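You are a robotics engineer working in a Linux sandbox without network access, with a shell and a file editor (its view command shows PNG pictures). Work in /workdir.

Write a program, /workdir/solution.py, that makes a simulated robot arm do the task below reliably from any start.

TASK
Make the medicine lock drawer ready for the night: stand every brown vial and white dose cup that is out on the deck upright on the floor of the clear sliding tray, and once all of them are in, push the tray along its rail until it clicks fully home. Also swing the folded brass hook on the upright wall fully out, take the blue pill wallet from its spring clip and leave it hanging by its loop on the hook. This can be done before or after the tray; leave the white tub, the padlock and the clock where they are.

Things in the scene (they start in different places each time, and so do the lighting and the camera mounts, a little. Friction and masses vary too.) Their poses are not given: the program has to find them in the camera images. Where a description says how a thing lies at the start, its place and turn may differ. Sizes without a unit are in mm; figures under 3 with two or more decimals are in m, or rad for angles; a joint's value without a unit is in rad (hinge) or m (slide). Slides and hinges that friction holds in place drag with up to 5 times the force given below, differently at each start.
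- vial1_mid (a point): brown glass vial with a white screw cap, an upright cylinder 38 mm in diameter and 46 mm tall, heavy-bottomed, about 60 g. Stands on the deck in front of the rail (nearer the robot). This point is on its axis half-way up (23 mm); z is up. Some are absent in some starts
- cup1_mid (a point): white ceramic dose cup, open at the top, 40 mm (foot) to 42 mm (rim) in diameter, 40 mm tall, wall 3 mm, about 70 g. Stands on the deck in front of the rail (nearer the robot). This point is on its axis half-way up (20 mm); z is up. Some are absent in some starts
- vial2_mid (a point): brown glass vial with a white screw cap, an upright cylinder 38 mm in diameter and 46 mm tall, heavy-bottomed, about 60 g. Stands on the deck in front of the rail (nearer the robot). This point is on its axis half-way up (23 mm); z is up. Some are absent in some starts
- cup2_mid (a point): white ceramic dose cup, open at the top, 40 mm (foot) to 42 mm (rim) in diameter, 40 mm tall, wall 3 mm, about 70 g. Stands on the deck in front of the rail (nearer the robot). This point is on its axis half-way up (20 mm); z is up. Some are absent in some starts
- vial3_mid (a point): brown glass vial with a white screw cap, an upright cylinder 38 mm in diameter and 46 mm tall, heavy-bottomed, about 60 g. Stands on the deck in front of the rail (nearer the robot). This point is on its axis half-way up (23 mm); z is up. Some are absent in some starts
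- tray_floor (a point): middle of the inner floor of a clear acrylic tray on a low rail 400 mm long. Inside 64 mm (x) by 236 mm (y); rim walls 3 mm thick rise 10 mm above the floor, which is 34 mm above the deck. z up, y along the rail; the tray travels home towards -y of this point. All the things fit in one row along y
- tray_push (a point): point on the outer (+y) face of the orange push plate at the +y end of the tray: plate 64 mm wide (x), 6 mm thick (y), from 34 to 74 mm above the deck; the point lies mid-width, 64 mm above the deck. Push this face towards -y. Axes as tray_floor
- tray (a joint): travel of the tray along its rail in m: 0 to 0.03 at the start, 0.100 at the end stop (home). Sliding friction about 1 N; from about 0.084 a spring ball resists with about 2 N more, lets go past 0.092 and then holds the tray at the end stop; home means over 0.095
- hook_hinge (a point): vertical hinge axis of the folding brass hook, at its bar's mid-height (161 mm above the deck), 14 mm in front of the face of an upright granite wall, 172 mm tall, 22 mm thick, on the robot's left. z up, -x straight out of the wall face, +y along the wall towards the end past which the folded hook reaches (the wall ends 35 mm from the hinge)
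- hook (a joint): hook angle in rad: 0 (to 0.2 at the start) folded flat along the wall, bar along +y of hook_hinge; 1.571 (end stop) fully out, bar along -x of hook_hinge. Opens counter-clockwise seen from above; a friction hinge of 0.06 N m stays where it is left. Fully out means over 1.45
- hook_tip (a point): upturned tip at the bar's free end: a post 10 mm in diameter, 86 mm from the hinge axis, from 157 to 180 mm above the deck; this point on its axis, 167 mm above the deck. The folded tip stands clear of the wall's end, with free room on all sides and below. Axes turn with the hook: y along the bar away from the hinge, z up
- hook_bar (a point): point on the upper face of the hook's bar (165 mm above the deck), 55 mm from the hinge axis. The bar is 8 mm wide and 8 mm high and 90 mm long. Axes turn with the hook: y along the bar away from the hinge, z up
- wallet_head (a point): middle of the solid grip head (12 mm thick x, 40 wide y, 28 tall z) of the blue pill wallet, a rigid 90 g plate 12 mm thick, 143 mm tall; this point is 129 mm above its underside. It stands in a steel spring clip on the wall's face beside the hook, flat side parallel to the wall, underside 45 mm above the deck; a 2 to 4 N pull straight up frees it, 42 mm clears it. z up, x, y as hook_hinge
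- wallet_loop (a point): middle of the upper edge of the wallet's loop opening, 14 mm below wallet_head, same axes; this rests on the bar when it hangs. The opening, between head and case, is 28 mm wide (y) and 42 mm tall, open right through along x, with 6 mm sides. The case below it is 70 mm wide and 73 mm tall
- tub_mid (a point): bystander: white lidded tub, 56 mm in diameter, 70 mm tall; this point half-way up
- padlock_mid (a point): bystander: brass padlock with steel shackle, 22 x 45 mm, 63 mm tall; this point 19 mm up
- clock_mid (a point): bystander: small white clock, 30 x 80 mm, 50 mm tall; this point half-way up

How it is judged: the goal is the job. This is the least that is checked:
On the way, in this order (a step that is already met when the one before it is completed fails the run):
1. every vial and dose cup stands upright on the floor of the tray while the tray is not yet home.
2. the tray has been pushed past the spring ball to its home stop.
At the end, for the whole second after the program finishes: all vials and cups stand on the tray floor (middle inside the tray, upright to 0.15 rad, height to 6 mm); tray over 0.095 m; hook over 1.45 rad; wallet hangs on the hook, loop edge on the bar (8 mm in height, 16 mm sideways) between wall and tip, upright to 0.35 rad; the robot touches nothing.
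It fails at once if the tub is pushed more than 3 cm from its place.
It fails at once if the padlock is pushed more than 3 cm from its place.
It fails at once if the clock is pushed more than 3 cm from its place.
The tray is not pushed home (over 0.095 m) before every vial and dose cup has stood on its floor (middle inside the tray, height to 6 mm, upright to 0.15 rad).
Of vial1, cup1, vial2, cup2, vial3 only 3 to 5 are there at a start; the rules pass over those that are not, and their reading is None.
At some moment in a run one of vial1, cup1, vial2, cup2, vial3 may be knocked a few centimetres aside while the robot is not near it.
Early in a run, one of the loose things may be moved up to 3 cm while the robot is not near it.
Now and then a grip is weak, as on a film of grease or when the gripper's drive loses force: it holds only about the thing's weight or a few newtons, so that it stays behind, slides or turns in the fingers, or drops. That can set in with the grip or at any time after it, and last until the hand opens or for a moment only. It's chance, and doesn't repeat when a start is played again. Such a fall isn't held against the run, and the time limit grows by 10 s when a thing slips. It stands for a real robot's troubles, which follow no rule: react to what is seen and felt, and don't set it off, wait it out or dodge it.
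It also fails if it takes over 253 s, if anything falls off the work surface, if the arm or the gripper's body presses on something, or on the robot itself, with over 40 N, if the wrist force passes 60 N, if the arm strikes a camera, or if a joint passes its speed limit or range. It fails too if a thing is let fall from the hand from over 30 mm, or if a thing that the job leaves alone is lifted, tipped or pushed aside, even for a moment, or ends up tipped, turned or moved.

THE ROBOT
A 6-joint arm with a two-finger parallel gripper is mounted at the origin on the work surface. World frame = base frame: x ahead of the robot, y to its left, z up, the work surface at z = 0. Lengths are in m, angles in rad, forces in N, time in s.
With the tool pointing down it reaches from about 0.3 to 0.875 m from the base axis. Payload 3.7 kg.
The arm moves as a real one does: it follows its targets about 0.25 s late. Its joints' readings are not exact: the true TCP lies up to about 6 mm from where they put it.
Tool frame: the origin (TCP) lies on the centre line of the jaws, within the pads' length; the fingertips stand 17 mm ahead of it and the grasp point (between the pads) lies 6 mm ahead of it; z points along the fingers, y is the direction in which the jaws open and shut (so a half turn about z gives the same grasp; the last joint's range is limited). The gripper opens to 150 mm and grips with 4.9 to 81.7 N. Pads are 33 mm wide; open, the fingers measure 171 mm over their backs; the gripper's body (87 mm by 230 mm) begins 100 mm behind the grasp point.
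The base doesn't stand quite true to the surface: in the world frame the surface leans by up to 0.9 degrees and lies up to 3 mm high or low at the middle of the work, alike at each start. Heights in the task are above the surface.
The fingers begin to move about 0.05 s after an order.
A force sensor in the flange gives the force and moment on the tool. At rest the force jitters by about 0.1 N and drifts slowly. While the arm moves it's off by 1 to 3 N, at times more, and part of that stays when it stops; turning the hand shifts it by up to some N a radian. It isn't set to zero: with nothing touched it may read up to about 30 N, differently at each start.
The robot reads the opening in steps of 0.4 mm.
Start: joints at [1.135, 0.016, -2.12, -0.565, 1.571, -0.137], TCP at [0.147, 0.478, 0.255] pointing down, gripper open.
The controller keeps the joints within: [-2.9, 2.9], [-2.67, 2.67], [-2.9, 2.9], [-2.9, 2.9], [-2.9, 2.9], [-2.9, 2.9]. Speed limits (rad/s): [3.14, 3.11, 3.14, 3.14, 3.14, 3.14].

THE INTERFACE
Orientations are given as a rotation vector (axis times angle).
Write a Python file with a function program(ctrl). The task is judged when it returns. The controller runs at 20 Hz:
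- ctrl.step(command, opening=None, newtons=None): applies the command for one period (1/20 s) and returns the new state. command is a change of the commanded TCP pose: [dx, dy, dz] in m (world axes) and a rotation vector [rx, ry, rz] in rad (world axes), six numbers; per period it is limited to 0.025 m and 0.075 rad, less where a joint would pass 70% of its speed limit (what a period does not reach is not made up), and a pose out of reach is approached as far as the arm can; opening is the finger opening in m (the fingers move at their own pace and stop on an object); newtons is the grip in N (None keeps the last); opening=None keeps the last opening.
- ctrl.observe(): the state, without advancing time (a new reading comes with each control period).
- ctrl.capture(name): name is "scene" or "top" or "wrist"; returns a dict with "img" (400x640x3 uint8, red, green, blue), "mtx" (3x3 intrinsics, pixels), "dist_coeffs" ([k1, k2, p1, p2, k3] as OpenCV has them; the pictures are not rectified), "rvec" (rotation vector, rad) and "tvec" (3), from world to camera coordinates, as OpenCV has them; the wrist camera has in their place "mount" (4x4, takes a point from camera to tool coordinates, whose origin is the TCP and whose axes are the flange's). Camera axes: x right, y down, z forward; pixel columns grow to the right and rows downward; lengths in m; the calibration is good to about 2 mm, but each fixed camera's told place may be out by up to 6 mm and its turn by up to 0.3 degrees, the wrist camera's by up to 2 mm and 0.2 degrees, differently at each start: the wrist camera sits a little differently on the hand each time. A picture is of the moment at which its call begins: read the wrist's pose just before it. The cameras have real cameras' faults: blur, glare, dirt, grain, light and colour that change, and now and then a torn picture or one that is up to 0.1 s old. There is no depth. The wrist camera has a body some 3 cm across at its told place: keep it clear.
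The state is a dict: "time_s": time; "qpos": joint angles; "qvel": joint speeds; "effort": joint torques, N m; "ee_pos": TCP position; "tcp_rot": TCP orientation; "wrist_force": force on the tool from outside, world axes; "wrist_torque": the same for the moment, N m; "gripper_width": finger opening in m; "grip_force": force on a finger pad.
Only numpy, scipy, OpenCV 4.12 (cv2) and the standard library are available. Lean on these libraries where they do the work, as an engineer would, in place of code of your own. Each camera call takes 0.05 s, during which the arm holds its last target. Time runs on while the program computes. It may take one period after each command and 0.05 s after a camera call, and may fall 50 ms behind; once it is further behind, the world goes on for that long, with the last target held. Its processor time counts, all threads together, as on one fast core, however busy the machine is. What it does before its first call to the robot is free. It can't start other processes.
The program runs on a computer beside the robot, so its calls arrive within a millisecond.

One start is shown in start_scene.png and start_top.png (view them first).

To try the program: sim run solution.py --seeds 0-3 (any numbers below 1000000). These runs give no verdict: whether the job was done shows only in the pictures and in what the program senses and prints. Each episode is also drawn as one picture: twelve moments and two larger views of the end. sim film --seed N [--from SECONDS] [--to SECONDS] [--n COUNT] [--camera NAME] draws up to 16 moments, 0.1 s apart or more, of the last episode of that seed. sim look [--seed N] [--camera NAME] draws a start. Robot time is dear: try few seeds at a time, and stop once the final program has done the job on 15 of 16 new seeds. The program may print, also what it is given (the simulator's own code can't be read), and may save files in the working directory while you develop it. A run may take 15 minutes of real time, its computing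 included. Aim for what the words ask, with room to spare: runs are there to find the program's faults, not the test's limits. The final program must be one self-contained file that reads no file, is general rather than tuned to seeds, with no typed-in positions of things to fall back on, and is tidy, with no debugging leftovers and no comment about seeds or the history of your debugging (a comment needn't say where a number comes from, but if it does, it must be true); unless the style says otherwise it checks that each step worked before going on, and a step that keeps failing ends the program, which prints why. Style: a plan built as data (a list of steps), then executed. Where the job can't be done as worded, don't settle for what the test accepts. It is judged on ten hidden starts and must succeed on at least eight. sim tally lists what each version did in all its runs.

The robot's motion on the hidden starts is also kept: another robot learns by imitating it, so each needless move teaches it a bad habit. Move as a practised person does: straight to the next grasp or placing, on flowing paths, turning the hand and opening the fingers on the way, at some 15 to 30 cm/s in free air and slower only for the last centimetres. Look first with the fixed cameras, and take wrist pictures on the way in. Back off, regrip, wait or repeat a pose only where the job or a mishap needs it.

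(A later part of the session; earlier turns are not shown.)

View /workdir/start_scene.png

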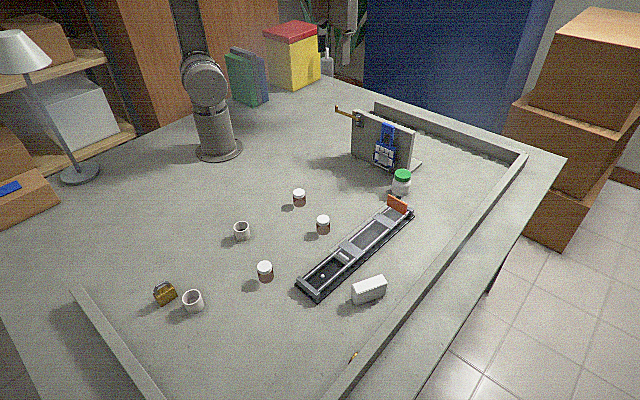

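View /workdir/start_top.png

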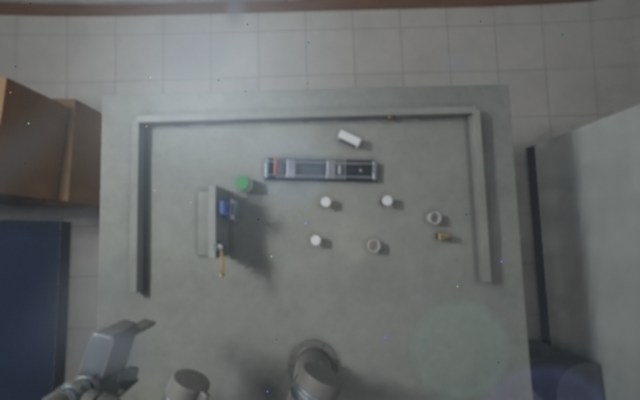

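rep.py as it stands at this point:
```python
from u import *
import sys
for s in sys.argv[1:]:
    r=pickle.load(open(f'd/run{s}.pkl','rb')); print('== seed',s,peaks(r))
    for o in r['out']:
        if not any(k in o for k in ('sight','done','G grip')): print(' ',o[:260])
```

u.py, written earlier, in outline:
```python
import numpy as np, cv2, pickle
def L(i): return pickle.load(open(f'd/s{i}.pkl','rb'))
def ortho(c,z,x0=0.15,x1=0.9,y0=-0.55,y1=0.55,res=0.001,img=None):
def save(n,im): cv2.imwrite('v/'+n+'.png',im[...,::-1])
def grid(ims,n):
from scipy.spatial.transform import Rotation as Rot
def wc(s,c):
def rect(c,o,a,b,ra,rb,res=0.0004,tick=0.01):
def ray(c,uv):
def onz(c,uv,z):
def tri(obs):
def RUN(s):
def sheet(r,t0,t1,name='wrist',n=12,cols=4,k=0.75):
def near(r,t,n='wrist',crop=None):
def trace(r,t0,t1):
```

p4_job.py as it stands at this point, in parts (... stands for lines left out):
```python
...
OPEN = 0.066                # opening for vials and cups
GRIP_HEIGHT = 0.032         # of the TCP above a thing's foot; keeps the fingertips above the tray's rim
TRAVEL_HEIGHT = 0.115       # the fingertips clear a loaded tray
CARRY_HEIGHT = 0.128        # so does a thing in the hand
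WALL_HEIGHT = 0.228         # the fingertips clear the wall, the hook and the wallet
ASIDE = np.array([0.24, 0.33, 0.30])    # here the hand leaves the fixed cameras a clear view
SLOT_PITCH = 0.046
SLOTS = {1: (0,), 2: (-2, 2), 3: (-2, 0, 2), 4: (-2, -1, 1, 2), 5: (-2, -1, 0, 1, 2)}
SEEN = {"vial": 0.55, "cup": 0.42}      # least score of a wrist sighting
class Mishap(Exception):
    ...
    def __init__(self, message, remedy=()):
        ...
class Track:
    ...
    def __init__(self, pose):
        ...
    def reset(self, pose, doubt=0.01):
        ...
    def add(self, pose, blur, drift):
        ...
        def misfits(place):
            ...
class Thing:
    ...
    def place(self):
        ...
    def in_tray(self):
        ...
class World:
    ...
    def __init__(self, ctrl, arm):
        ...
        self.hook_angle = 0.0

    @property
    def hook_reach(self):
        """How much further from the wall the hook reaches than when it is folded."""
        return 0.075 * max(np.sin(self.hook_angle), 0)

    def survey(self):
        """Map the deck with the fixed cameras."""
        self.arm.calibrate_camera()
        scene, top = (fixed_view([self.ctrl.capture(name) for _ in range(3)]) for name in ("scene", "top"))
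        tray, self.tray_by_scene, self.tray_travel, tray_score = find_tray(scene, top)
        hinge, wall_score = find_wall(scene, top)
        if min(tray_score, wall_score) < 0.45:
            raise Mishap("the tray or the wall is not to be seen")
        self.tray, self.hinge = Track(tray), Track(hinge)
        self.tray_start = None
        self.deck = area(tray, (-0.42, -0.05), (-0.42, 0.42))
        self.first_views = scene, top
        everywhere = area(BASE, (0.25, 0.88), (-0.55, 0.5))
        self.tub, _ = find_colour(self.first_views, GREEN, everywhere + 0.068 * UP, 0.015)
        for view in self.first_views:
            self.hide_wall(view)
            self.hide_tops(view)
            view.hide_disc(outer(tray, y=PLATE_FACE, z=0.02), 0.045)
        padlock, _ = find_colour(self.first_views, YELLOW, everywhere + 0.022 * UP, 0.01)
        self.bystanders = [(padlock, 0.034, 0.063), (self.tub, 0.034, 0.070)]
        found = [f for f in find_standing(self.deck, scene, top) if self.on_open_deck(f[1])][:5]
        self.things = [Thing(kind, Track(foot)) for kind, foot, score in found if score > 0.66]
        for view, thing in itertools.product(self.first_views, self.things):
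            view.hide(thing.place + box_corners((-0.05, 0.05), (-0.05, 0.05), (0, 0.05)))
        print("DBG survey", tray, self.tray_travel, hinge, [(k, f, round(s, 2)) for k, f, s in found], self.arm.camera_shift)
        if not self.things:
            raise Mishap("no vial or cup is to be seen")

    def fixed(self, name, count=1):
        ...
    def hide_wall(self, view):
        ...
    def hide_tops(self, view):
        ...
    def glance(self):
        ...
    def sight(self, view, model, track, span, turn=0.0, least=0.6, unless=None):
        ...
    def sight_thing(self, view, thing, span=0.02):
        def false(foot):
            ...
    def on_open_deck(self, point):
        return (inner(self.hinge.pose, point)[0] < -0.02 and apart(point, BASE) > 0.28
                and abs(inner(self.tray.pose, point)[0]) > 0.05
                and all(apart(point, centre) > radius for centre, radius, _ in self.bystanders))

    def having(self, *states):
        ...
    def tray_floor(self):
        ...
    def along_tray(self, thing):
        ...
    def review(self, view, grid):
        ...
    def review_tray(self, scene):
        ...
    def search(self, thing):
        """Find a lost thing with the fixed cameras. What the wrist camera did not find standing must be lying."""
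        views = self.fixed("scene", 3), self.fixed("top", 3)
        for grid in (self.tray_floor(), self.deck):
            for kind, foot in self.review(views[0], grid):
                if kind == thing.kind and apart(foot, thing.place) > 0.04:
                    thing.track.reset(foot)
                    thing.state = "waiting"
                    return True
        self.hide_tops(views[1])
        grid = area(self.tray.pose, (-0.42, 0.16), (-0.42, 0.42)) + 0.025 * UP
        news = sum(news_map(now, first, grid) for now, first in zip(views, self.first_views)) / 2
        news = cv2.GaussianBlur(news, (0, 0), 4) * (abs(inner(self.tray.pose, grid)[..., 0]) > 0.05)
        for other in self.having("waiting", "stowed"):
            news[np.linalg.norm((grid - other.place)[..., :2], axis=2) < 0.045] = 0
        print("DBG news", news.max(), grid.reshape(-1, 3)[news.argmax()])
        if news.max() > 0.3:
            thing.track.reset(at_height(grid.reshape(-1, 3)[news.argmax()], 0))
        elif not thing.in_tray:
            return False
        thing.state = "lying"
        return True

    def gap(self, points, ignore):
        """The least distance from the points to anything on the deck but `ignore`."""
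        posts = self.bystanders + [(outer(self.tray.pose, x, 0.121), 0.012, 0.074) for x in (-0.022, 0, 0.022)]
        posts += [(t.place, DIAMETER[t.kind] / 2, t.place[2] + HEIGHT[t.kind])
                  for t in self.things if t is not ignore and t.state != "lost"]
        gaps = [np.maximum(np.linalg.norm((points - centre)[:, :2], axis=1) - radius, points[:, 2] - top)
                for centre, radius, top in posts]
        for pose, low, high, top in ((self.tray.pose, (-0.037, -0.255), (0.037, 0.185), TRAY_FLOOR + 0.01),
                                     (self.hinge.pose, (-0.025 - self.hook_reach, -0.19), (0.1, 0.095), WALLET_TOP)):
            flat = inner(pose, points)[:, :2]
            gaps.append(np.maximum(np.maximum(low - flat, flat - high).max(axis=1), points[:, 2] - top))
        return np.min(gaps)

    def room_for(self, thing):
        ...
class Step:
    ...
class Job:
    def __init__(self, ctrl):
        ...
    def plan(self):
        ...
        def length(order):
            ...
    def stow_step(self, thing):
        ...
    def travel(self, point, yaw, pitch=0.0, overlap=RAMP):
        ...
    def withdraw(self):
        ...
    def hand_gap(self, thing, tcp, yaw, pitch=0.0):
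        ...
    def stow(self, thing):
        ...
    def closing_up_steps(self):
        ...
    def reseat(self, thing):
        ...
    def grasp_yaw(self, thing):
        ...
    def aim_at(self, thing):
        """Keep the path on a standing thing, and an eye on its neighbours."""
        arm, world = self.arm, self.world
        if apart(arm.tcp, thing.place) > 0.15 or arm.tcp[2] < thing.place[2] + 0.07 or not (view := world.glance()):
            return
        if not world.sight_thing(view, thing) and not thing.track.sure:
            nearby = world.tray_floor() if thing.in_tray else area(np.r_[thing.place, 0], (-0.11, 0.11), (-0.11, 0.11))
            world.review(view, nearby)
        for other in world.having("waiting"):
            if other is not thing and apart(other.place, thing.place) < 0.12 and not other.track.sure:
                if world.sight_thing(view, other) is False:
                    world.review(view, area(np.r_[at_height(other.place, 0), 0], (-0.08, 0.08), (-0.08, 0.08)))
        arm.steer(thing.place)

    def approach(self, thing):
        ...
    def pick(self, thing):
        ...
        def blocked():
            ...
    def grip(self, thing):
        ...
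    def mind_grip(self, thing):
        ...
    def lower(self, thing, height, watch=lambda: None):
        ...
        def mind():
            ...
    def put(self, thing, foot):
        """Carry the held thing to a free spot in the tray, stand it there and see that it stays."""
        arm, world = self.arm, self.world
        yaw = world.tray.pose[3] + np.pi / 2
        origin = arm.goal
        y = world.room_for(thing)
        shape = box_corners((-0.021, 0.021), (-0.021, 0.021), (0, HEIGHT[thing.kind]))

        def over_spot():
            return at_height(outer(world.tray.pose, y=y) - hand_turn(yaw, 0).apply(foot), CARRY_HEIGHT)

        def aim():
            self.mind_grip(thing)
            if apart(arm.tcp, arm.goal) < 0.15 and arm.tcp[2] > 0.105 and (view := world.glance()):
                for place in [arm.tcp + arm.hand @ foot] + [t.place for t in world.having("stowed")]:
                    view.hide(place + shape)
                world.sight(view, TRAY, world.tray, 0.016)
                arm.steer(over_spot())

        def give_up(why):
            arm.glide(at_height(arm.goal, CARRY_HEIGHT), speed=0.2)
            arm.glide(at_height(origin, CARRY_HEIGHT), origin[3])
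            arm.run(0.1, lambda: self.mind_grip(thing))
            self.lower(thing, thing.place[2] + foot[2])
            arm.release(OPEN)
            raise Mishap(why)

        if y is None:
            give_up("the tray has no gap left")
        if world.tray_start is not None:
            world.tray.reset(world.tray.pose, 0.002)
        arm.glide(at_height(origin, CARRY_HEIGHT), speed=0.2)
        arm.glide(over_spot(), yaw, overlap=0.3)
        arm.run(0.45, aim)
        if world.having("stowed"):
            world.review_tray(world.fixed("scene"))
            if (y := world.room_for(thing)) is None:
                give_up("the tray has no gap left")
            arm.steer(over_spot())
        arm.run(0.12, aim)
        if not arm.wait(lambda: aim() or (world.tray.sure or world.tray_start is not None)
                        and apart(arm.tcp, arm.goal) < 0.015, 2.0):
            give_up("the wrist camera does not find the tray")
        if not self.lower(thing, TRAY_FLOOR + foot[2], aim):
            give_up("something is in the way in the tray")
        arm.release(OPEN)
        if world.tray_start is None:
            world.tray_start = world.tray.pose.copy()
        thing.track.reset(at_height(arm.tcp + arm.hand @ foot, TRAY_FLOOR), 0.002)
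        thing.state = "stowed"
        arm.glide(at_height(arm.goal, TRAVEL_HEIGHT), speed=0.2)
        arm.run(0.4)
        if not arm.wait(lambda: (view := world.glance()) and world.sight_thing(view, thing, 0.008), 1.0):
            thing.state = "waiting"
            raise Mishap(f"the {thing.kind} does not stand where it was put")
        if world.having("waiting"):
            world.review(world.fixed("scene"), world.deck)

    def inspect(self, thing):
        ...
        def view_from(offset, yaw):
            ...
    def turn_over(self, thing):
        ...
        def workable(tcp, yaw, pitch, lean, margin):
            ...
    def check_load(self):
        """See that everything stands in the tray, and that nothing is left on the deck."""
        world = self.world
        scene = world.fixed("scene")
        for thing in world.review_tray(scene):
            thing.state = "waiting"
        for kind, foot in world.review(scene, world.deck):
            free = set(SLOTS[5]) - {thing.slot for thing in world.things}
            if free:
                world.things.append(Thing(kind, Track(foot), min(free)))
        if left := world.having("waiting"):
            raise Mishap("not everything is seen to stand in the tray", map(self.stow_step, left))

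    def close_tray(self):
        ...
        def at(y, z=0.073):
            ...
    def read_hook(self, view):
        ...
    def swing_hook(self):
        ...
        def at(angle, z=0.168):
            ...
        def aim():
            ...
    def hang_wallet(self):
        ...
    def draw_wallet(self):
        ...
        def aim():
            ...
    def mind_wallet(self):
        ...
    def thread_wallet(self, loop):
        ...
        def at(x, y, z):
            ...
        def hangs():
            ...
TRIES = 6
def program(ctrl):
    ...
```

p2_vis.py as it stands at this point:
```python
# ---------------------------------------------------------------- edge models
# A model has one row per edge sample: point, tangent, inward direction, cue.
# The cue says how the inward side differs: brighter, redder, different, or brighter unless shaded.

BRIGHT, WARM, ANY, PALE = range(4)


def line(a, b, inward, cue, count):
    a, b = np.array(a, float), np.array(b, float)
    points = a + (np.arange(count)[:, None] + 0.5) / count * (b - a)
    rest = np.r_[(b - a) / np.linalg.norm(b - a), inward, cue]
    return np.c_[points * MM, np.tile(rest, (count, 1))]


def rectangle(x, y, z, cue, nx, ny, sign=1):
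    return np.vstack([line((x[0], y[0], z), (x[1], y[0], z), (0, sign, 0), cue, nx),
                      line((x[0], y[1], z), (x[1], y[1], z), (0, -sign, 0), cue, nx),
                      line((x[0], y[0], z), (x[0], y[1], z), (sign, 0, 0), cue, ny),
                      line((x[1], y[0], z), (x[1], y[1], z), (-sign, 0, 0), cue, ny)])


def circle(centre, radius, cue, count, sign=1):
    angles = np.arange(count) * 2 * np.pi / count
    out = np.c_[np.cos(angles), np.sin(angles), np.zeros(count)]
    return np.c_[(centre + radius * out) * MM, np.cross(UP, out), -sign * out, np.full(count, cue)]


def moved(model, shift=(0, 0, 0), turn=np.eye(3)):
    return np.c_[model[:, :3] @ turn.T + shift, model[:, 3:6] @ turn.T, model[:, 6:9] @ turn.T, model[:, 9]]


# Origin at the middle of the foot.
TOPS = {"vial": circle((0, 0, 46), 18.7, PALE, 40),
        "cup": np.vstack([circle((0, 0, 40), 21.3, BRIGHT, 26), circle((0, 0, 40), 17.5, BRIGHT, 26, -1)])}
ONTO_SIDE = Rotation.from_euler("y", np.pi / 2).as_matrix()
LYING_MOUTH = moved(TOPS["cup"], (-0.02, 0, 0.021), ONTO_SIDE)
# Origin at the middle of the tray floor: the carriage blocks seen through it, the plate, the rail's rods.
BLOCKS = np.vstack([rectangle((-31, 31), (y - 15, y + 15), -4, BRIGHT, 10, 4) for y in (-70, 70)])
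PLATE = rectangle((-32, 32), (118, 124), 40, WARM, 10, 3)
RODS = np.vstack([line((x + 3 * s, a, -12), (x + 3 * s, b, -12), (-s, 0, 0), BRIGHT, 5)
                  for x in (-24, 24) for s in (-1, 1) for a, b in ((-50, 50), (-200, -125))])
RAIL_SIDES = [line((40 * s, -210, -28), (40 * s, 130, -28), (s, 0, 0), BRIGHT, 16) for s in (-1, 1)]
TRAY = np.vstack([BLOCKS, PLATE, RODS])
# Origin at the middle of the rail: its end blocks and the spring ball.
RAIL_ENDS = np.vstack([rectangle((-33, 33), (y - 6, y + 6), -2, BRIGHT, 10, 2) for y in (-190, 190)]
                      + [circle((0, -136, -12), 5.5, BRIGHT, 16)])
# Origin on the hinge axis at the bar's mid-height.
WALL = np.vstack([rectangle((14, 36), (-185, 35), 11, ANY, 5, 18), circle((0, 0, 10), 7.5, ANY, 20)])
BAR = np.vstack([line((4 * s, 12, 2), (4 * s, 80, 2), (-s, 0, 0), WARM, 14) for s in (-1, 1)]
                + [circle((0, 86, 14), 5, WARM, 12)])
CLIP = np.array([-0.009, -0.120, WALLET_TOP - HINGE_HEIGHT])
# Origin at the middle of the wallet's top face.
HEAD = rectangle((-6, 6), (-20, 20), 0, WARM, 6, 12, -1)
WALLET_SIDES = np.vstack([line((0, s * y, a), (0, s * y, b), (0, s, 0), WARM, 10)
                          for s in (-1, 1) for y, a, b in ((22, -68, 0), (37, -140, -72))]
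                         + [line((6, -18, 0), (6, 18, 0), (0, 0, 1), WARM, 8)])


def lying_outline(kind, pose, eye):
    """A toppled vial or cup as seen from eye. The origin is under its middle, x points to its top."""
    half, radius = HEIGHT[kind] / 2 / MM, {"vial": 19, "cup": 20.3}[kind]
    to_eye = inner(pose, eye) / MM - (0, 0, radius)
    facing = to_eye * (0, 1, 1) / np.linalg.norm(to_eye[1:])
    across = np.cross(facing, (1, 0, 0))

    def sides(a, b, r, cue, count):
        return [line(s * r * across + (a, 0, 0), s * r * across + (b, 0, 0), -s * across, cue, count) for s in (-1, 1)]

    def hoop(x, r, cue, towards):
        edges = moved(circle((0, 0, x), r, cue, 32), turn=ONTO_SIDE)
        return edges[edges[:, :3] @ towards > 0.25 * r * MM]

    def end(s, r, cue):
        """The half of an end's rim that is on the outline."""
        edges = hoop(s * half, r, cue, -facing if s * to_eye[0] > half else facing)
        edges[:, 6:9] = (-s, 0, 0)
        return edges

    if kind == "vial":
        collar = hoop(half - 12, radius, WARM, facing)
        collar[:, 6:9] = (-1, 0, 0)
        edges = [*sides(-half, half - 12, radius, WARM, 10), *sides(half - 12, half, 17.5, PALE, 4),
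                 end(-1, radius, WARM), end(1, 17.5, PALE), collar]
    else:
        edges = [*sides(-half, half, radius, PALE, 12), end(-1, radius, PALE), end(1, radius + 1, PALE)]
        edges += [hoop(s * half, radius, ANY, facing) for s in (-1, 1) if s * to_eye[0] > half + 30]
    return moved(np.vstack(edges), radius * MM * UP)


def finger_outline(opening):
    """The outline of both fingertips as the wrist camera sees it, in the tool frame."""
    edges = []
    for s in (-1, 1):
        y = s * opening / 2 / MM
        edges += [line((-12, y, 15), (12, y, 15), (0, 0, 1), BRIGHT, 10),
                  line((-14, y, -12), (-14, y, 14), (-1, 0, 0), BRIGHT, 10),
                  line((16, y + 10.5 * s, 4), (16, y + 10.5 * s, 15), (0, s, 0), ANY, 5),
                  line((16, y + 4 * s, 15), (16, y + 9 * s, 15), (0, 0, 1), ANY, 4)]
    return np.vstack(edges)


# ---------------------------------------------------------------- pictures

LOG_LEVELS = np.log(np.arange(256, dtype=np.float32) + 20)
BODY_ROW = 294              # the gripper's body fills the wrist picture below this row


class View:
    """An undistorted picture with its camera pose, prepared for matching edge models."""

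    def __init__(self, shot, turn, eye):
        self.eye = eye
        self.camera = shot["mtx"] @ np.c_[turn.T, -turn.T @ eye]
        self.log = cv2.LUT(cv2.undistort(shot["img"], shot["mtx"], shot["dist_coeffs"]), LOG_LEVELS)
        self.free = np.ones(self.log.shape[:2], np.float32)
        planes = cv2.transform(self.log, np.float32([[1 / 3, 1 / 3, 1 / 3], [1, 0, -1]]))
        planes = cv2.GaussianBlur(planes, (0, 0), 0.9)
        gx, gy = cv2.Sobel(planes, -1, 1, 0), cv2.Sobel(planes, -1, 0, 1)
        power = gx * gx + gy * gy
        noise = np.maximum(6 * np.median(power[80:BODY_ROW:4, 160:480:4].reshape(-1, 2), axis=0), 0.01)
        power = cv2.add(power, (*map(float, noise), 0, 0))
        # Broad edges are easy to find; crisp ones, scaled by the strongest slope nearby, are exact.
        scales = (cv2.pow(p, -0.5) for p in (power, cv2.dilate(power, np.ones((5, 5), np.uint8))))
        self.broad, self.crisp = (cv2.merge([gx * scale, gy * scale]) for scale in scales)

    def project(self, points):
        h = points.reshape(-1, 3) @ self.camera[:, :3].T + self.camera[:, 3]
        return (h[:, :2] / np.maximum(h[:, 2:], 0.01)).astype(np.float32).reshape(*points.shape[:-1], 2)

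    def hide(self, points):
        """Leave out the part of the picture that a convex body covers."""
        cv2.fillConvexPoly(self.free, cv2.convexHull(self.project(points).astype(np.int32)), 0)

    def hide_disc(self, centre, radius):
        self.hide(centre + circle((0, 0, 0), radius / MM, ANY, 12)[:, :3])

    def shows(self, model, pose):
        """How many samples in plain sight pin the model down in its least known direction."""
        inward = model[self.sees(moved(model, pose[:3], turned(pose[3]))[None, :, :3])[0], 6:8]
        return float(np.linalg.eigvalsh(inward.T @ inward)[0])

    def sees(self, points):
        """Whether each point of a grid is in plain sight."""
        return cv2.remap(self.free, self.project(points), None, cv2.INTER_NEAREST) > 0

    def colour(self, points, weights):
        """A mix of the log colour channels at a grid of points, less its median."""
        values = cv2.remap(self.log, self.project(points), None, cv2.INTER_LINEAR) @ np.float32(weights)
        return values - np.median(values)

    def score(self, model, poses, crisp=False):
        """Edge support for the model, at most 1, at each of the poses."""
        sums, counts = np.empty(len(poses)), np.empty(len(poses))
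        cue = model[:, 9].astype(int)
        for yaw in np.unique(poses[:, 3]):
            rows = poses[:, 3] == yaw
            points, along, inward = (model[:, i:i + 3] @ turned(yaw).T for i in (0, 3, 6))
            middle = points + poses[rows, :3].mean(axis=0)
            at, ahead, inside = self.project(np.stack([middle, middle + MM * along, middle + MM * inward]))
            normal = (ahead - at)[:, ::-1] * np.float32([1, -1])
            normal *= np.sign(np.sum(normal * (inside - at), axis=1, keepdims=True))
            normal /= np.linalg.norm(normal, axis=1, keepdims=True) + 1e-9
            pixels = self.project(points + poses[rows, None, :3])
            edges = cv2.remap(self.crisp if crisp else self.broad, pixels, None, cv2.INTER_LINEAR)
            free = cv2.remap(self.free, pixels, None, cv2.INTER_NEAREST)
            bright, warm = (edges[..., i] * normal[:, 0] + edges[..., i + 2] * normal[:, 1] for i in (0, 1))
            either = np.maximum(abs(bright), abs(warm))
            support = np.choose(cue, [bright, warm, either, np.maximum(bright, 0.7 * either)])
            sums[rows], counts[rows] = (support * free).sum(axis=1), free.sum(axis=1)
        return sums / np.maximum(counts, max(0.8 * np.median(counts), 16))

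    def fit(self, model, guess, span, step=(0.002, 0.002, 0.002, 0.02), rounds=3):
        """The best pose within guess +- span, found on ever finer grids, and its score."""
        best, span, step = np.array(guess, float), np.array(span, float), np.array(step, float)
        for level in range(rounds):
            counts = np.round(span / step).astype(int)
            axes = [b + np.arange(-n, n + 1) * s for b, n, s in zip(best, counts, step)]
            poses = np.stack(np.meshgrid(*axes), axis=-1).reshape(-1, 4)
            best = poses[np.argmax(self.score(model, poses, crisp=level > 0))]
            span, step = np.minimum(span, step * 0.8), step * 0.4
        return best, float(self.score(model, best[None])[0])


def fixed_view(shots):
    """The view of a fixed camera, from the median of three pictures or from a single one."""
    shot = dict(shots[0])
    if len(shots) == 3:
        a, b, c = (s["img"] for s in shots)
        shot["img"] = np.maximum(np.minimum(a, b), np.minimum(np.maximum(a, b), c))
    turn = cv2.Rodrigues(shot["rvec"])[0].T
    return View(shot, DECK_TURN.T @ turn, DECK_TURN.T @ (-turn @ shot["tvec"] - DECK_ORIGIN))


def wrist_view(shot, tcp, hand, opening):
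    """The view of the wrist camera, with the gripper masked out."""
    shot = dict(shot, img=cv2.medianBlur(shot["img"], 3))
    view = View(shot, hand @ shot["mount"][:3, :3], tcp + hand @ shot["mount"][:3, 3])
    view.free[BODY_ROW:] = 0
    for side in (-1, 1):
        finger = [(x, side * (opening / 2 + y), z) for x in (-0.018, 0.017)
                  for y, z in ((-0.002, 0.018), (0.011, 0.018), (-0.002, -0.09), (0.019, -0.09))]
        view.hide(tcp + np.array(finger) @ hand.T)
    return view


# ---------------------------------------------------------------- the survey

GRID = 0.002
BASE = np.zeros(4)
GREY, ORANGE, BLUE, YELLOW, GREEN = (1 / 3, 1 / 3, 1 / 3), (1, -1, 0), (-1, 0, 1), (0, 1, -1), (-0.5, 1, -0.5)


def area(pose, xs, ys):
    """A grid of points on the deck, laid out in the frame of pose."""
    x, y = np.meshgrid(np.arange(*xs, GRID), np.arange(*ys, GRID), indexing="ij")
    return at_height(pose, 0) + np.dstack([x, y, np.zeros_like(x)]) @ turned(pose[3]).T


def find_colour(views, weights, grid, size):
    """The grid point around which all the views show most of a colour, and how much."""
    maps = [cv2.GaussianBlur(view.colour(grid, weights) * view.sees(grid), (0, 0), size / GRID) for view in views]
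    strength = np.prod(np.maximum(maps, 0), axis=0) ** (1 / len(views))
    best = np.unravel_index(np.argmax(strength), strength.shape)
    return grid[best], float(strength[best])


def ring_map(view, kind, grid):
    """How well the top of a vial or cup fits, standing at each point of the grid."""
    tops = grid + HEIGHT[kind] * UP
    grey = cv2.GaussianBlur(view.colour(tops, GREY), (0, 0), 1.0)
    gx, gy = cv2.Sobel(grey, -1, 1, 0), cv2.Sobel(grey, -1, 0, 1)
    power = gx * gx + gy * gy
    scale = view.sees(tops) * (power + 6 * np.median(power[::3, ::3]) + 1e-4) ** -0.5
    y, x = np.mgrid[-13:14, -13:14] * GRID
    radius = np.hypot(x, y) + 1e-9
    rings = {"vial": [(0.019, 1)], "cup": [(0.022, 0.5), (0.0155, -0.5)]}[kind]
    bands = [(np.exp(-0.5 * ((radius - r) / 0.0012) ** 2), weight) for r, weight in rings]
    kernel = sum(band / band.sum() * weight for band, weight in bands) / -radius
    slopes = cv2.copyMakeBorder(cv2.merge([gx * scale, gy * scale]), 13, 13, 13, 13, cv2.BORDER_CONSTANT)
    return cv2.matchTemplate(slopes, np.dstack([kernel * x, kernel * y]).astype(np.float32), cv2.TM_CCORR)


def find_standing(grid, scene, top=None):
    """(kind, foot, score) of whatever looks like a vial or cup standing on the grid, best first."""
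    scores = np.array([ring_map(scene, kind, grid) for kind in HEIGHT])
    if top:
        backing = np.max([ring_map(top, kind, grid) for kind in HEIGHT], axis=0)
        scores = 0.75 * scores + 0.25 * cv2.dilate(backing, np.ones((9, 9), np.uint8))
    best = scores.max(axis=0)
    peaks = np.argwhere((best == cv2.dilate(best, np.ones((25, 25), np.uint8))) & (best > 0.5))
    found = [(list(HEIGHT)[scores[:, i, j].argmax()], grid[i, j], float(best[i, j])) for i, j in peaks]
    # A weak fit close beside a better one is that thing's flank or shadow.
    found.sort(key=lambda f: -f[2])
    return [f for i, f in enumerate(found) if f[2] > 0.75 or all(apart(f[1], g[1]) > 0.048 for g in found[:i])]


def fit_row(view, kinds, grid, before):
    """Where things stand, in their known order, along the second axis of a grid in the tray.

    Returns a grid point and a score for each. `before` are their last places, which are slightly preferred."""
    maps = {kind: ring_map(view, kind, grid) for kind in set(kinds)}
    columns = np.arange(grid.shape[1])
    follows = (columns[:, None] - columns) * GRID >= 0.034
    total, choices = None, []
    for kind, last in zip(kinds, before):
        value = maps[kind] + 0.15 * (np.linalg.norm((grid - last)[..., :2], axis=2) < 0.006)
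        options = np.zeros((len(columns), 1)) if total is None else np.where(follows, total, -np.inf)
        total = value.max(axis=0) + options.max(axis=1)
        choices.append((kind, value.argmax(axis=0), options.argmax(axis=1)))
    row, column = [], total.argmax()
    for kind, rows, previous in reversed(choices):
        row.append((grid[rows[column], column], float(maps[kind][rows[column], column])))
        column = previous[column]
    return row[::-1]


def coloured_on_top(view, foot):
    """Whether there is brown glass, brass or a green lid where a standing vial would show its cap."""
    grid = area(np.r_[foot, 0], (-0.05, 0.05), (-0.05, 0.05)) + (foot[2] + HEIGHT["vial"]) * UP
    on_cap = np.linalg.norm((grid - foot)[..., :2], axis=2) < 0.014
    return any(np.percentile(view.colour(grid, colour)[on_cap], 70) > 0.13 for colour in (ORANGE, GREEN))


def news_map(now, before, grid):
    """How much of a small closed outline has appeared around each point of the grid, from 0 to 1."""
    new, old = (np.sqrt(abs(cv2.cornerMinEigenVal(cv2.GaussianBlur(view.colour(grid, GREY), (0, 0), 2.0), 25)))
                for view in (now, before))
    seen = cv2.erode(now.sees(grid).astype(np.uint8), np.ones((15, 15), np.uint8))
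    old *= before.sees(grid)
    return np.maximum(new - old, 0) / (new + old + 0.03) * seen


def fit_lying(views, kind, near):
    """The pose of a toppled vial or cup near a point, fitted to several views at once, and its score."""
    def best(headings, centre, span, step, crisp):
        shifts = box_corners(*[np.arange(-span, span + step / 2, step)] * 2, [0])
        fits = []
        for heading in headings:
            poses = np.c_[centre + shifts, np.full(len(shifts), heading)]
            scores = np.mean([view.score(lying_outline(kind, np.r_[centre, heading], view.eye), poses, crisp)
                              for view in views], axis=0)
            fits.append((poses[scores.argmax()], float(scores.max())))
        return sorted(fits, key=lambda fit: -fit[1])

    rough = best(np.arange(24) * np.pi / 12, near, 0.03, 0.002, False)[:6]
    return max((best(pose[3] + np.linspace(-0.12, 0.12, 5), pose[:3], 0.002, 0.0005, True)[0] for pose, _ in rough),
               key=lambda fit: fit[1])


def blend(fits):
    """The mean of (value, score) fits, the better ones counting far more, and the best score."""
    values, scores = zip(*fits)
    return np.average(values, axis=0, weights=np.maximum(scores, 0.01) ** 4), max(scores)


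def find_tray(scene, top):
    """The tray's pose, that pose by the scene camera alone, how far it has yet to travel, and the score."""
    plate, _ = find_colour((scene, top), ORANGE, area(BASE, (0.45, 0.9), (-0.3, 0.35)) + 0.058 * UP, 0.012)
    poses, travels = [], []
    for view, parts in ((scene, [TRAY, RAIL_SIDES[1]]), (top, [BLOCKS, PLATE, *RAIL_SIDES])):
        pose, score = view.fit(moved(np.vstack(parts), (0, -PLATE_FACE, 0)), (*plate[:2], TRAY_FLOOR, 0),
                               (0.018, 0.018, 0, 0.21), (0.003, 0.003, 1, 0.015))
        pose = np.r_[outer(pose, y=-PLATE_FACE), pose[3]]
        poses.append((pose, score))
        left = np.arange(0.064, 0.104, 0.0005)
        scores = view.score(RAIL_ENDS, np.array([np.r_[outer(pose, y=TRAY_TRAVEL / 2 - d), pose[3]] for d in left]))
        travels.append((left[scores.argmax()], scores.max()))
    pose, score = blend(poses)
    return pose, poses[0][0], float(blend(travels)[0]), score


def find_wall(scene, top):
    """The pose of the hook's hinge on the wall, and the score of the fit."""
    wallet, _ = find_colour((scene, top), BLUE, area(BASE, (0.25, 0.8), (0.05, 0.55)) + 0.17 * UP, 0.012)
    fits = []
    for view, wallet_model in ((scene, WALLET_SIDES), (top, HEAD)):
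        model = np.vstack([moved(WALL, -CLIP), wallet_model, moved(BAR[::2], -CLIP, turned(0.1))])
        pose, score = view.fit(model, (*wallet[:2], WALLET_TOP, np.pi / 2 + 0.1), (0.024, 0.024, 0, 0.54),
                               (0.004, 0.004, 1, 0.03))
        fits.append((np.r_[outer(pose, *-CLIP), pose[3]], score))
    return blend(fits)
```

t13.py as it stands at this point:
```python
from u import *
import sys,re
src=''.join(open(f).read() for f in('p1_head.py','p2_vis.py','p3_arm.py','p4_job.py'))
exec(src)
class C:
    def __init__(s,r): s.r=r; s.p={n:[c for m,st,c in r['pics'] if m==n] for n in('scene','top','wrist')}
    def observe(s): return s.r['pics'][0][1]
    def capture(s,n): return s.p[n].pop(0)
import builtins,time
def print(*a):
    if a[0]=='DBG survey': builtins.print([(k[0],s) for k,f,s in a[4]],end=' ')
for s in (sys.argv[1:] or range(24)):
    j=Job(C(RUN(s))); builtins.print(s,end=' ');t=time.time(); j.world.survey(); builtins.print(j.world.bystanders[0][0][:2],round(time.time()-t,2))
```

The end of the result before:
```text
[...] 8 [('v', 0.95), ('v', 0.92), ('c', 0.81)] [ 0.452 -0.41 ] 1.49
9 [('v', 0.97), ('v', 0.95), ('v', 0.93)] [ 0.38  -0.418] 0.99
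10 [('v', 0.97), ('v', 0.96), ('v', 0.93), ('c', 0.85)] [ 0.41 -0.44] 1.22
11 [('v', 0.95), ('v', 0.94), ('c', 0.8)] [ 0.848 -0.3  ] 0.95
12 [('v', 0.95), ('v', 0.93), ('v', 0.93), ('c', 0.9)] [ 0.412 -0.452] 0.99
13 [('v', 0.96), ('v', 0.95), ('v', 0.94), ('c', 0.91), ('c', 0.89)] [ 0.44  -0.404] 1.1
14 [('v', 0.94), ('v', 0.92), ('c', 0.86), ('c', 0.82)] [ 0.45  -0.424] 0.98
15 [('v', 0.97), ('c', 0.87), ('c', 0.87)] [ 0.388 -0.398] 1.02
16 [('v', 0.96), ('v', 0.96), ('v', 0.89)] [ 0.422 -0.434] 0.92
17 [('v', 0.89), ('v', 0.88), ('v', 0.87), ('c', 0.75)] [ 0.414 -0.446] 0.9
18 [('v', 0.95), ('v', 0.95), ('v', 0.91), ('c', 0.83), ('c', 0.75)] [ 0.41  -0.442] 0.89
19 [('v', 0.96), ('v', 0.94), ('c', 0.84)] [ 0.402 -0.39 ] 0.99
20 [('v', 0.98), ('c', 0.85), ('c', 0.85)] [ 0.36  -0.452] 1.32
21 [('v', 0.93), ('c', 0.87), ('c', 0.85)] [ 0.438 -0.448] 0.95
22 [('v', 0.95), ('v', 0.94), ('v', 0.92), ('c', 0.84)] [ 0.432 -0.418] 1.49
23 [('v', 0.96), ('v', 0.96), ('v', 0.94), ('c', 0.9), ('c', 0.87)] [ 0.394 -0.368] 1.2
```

```bash
cd /workdir; python3 rep.py 21 | head -5; python3 - <<'E'
from u import *
r=RUN(21); save('a',grid([near(r,0,'scene',(240,60,2)),near(r,0,'top')],2))
E
for s in $(seq 0 23); do python3 - $s <<'E'
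import pickle,sys
r=pickle.load(open(f'd/run{sys.argv[1]}.pkl','rb'))
print(sys.argv[1],[o.count("'vial'")+o.count("'cup'") for o in r['out'] if 'survey' in o][:1],end='; ')
E
done
```

View /workdir/v/a.png

```text
== seed 21 [(23.73, 19), (28.73, 15)]
  DBG survey [ 0.5787 -0.0498  0.034   0.0952] 0.09553129397632733 [0.4997 0.2815 0.161  1.5603] [('vial', array([ 0.426, -0.197,  0.   ]), 0.93), ('cup', array([ 0.5066, -0.3259,  0.    ]), 0.87), ('cup', array([ 0.4772, -0.0816,  0.    ]), 0.85)] [-0.0008  0.0
  DBG put 8.075 [ 0.0008 -0.0912  0.0336] -0.00019772386192493108
  DBG row 12.725 vial -0 -2 0.47
  DBG put 14.425 [0.0007 0.0006 0.0338] -0.00011296926345256975
0 [5]; 1 [5]; 2 [5]; 3 [5]; 4 [4]; 5 [3]; 6 [5]; 7 [4]; 8 [4]; 9 [3]; 10 [4]; 11 [3]; 12 [4]; 13 [5]; 14 [5]; 15 [4]; 16 [3]; 17 [4]; 18 [5]; 19 [3]; 20 [4]; 21 [3]; 22 [4]; 23 [5];
```

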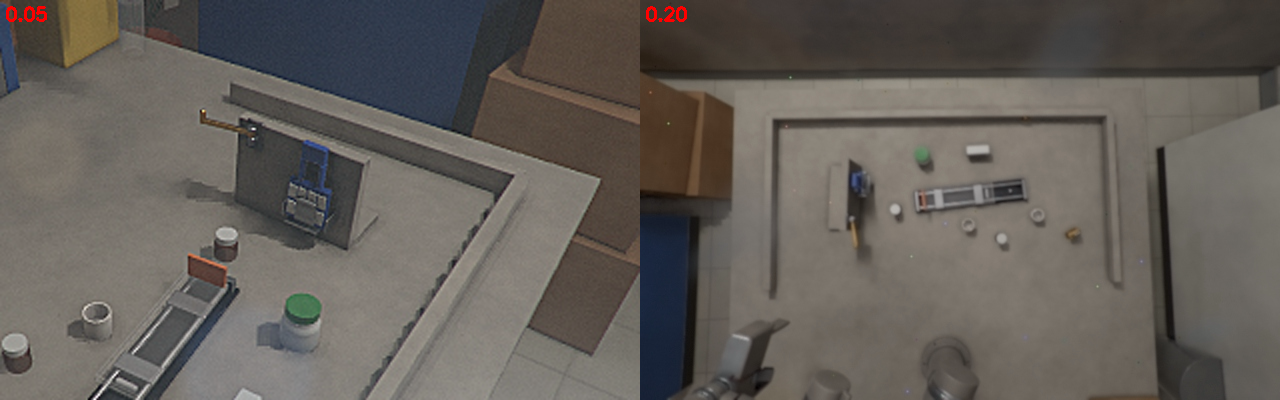

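```bash
cd /workdir; cat > ed.py <<'E'
def sub(f,a,b):
    t=open(f).read(); assert t.count(a)==1,(f,a,t.count(a)); open(f,'w').write(t.replace(a,b))
E
python3 - <<'E'
from ed import sub
sub('p4_job.py','''        self.deck = area(tray, (-0.42, -0.05), (-0.42, 0.42))
''','')
sub('p4_job.py','''        everywhere = area(BASE, (0.25, 0.88), (-0.55, 0.5))
        self.tub, _ = find_colour(self.first_views, GREEN, everywhere + 0.068 * UP, 0.015)
''','''        self.tub, _ = find_colour(self.first_views, GREEN, DECK + 0.068 * UP, 0.015)
''')
sub('p4_job.py','''            view.hide_disc(outer(tray, y=PLATE_FACE, z=0.02), 0.045)
''','')
sub('p4_job.py','YELLOW, everywhere + 0.022','YELLOW, DECK + 0.022')
t=open('p4_job.py').read().replace('self.deck','DECK').replace('world.deck','DECK'); open('p4_job.py','w').write(t)
sub('p2_vis.py','''def find_colour(''','''def around(points, margin):
    """A grid on the deck that covers the points with a margin."""
    low, high = np.min(points, axis=0) - margin, np.max(points, axis=0) + margin
    return area(BASE, (low[0], high[0]), (low[1], high[1]))


DECK = area(BASE, (0.26, 0.82), (-0.54, 0.42))


def find_colour(''')
sub('p4_job.py','''    def survey(self):''','''    @property
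    def rail(self):
        """The pose of the middle of the rail."""
        tray = self.tray.pose if self.tray_start is None else self.tray_start
        return np.r_[outer(tray, y=TRAY_TRAVEL / 2 - self.tray_travel), tray[3]]

    def off_rail(self, points):
        """How far points are outside the rail's footprint."""
        return (abs(inner(self.rail, points)[..., :2]) - (0.037, 0.2)).max(axis=-1)

    def survey(self):''')
sub('p4_job.py','''        return (inner(self.hinge.pose, point)[0] < -0.02 and apart(point, BASE) > 0.28
                and abs(inner(self.tray.pose, point)[0]) > 0.05
''','''        from_wall, along_wall, _ = inner(self.hinge.pose, point)
        return ((from_wall < -0.01 or along_wall > 0.05) and apart(point, BASE) > 0.28 and self.off_rail(point) > 0.012
''')
sub('p4_job.py','''        grid = area(self.tray.pose, (-0.42, 0.16), (-0.42, 0.42)) + 0.025 * UP
''','''        grid = DECK + 0.025 * UP
''')
sub('p4_job.py','(abs(inner(self.tray.pose, grid)[..., 0]) > 0.05)','(self.off_rail(grid) > 0.012)')
sub('p4_job.py','''        for pose, low, high, top in ((self.tray.pose, (-0.037, -0.255), (0.037, 0.185), TRAY_FLOOR + 0.01),
                                     (self.hinge.pose, (-0.025 - self.hook_reach, -0.19), (0.1, 0.095), WALLET_TOP)):
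            flat = inner(pose, points)[:, :2]
            gaps.append(np.maximum(np.maximum(low - flat, flat - high).max(axis=1), points[:, 2] - top))
        return np.min(gaps)
''','''        gaps.append(np.maximum(self.off_rail(points), points[:, 2] - TRAY_FLOOR - 0.01))
        flat = inner(self.hinge.pose, points)[:, :2]
        off_wall = np.maximum((-0.025 - self.hook_reach, -0.19) - flat, flat - (0.1, 0.095)).max(axis=1)
        gaps.append(np.maximum(off_wall, points[:, 2] - WALLET_TOP))
        return np.min(gaps)
''')
sub('p4_job.py','''            nearby = world.tray_floor() if thing.in_tray else area(np.r_[thing.place, 0], (-0.11, 0.11), (-0.11, 0.11))
            world.review(view, nearby)
''','''            world.review(view, world.tray_floor() if thing.in_tray else around([thing.place], 0.11))
''')
sub('p4_job.py','area(np.r_[at_height(other.place, 0), 0], (-0.08, 0.08), (-0.08, 0.08))','around([other.place], 0.08)')
sub('p4_job.py','''        if world.having("waiting"):
            world.review(world.fixed("scene"), DECK)
''','''        if left := world.having("waiting"):
            world.review(world.fixed("scene"), around([other.place for other in left], 0.13))
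''')
sub('p2_vis.py','grid = area(np.r_[foot, 0], (-0.05, 0.05), (-0.05, 0.05)) +','grid = around([foot], 0.05) +')
E
sed -i 's/\[(k\[0\],s) for k,f,s in a\[4\]\]/[(k[0],s) if s>.7 else (k,f[:2],s) for k,f,s in a[4]]/' t13.py; sed -i 's/if self.on_open_deck(f\[1\])\]\[:5\]/if self.on_open_deck(f[1])][:8]/' p4_job.py; python3 t13.py;  sed -i 's/if self.on_open_deck(f\[1\])\]\[:8\]/if self.on_open_deck(f[1])][:5]/' p4_job.py
```

```text
0 [('v', 0.97), ('v', 0.95), ('v', 0.95), ('c', 0.9), ('c', 0.83), ('vial', array([ 0.792, -0.194]), 0.58)] [ 0.418 -0.396] 1.72
1 [('v', 0.95), ('v', 0.94), ('v', 0.87), ('c', 0.8), ('c', 0.74), ('vial', array([ 0.794, -0.132]), 0.69)] [ 0.42  -0.384] 1.17
2 [('v', 0.95), ('v', 0.95), ('v', 0.93), ('c', 0.89), ('c', 0.87), ('vial', array([ 0.796, -0.212]), 0.58)] [ 0.406 -0.404] 1.13
3 [('v', 0.96), ('v', 0.93), ('v', 0.92), ('c', 0.83), ('c', 0.81), ('vial', array([ 0.768, -0.096]), 0.66), ('vial', array([ 0.738, -0.15 ]), 0.53)] [ 0.454 -0.412] 1.11
4 [('v', 0.97), ('v', 0.95), ('c', 0.83), ('c', 0.81), ('vial', array([ 0.802, -0.068]), 0.56)] [ 0.438 -0.448] 1.18
5 [('v', 0.94), ('c', 0.83), ('c', 0.74), ('vial', array([ 0.784, -0.254]), 0.68)] [ 0.412 -0.412] 1.76
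6 [('v', 0.94), ('v', 0.93), ('v', 0.93), ('c', 0.81), ('c', 0.79), ('vial', array([ 0.78, -0.15]), 0.63)] [ 0.48  -0.424] 1.49
7 [('v', 0.96), ('v', 0.94), ('c', 0.89), ('c', 0.87), ('v', 0.74)] [ 0.416 -0.454] 1.38
8 [('v', 0.94), ('v', 0.91), ('c', 0.8), ('vial', array([ 0.75 , -0.226]), 0.65), ('vial', array([ 0.74 , -0.172]), 0.61), ('vial', array([0.716, 0.088]), 0.6)] [ 0.452 -0.41 ] 1.55
9 [('v', 0.95), ('v', 0.95), ('v', 0.94), ('vial', array([ 0.794, -0.154]), 0.62)] [ 0.38  -0.418] 1.6
10 [('v', 0.96), ('v', 0.96), ('v', 0.92), ('c', 0.85), ('vial', array([ 0.764, -0.122]), 0.63)] [ 0.41 -0.44] 1.69
11 [('v', 0.95), ('v', 0.94), ('c', 0.8), ('vial', array([ 0.768, -0.064]), 0.69), ('vial', array([0.772, 0.118]), 0.56)] [0.666 0.16 ] 1.09
12 [('v', 0.94), ('v', 0.93), ('v', 0.93), ('c', 0.89), ('vial', array([ 0.796, -0.076]), 0.69), ('vial', array([0.642, 0.178]), 0.53)] [ 0.412 -0.452] 1.32
13 [('v', 0.97), ('v', 0.95), ('v', 0.94), ('c', 0.89), ('c', 0.89), ('vial', array([ 0.792, -0.118]), 0.63)] [ 0.44  -0.404] 1.33
14 [('v', 0.93), ('v', 0.92), ('c', 0.85), ('c', 0.79), ('vial', array([ 0.786, -0.102]), 0.6), ('vial', array([0.768, 0.034]), 0.58)] [ 0.45  -0.424] 1.21
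15 [('v', 0.97), ('c', 0.86), ('c', 0.84), ('vial', array([0.732, 0.106]), 0.63)] [ 0.388 -0.398] 1.75
16 [('v', 0.95), ('v', 0.95), ('v', 0.9), ('v', 0.72), ('vial', array([0.74 , 0.088]), 0.64)] [ 0.422 -0.434] 1.66
17 [('v', 0.91), ('v', 0.88), ('v', 0.88), ('c', 0.78), ('vial', array([ 0.74 , -0.168]), 0.68)] [ 0.414 -0.446] 1.56
18 [('v', 0.95), ('v', 0.94), ('v', 0.92), ('c', 0.8), ('c', 0.75), ('v', 0.71)] [ 0.41  -0.442] 1.56
19 [('v', 0.95), ('v', 0.93), ('c', 0.84), ('vial', array([ 0.78 , -0.146]), 0.7), ('vial', array([0.676, 0.058]), 0.61)] [ 0.402 -0.39 ] 1.37
20 [('v', 0.98), ('c', 0.84), ('c', 0.83), ('vial', array([ 0.76 , -0.032]), 0.58), ('vial', array([0.712, 0.102]), 0.56)] [ 0.36  -0.452] 1.11
21 [('v', 0.96), ('v', 0.94), ('c', 0.87), ('c', 0.82), ('v', 0.72)] [ 0.438 -0.448] 1.1
22 [('v', 0.95), ('v', 0.94), ('v', 0.93), ('c', 0.84), ('vial', array([ 0.792, -0.228]), 0.69)] [ 0.432 -0.418] 1.03
23 [('v', 0.96), ('v', 0.96), ('v', 0.93), ('c', 0.88), ('c', 0.86), ('vial', array([ 0.792, -0.226]), 0.69)] [ 0.394 -0.368] 1.27
```

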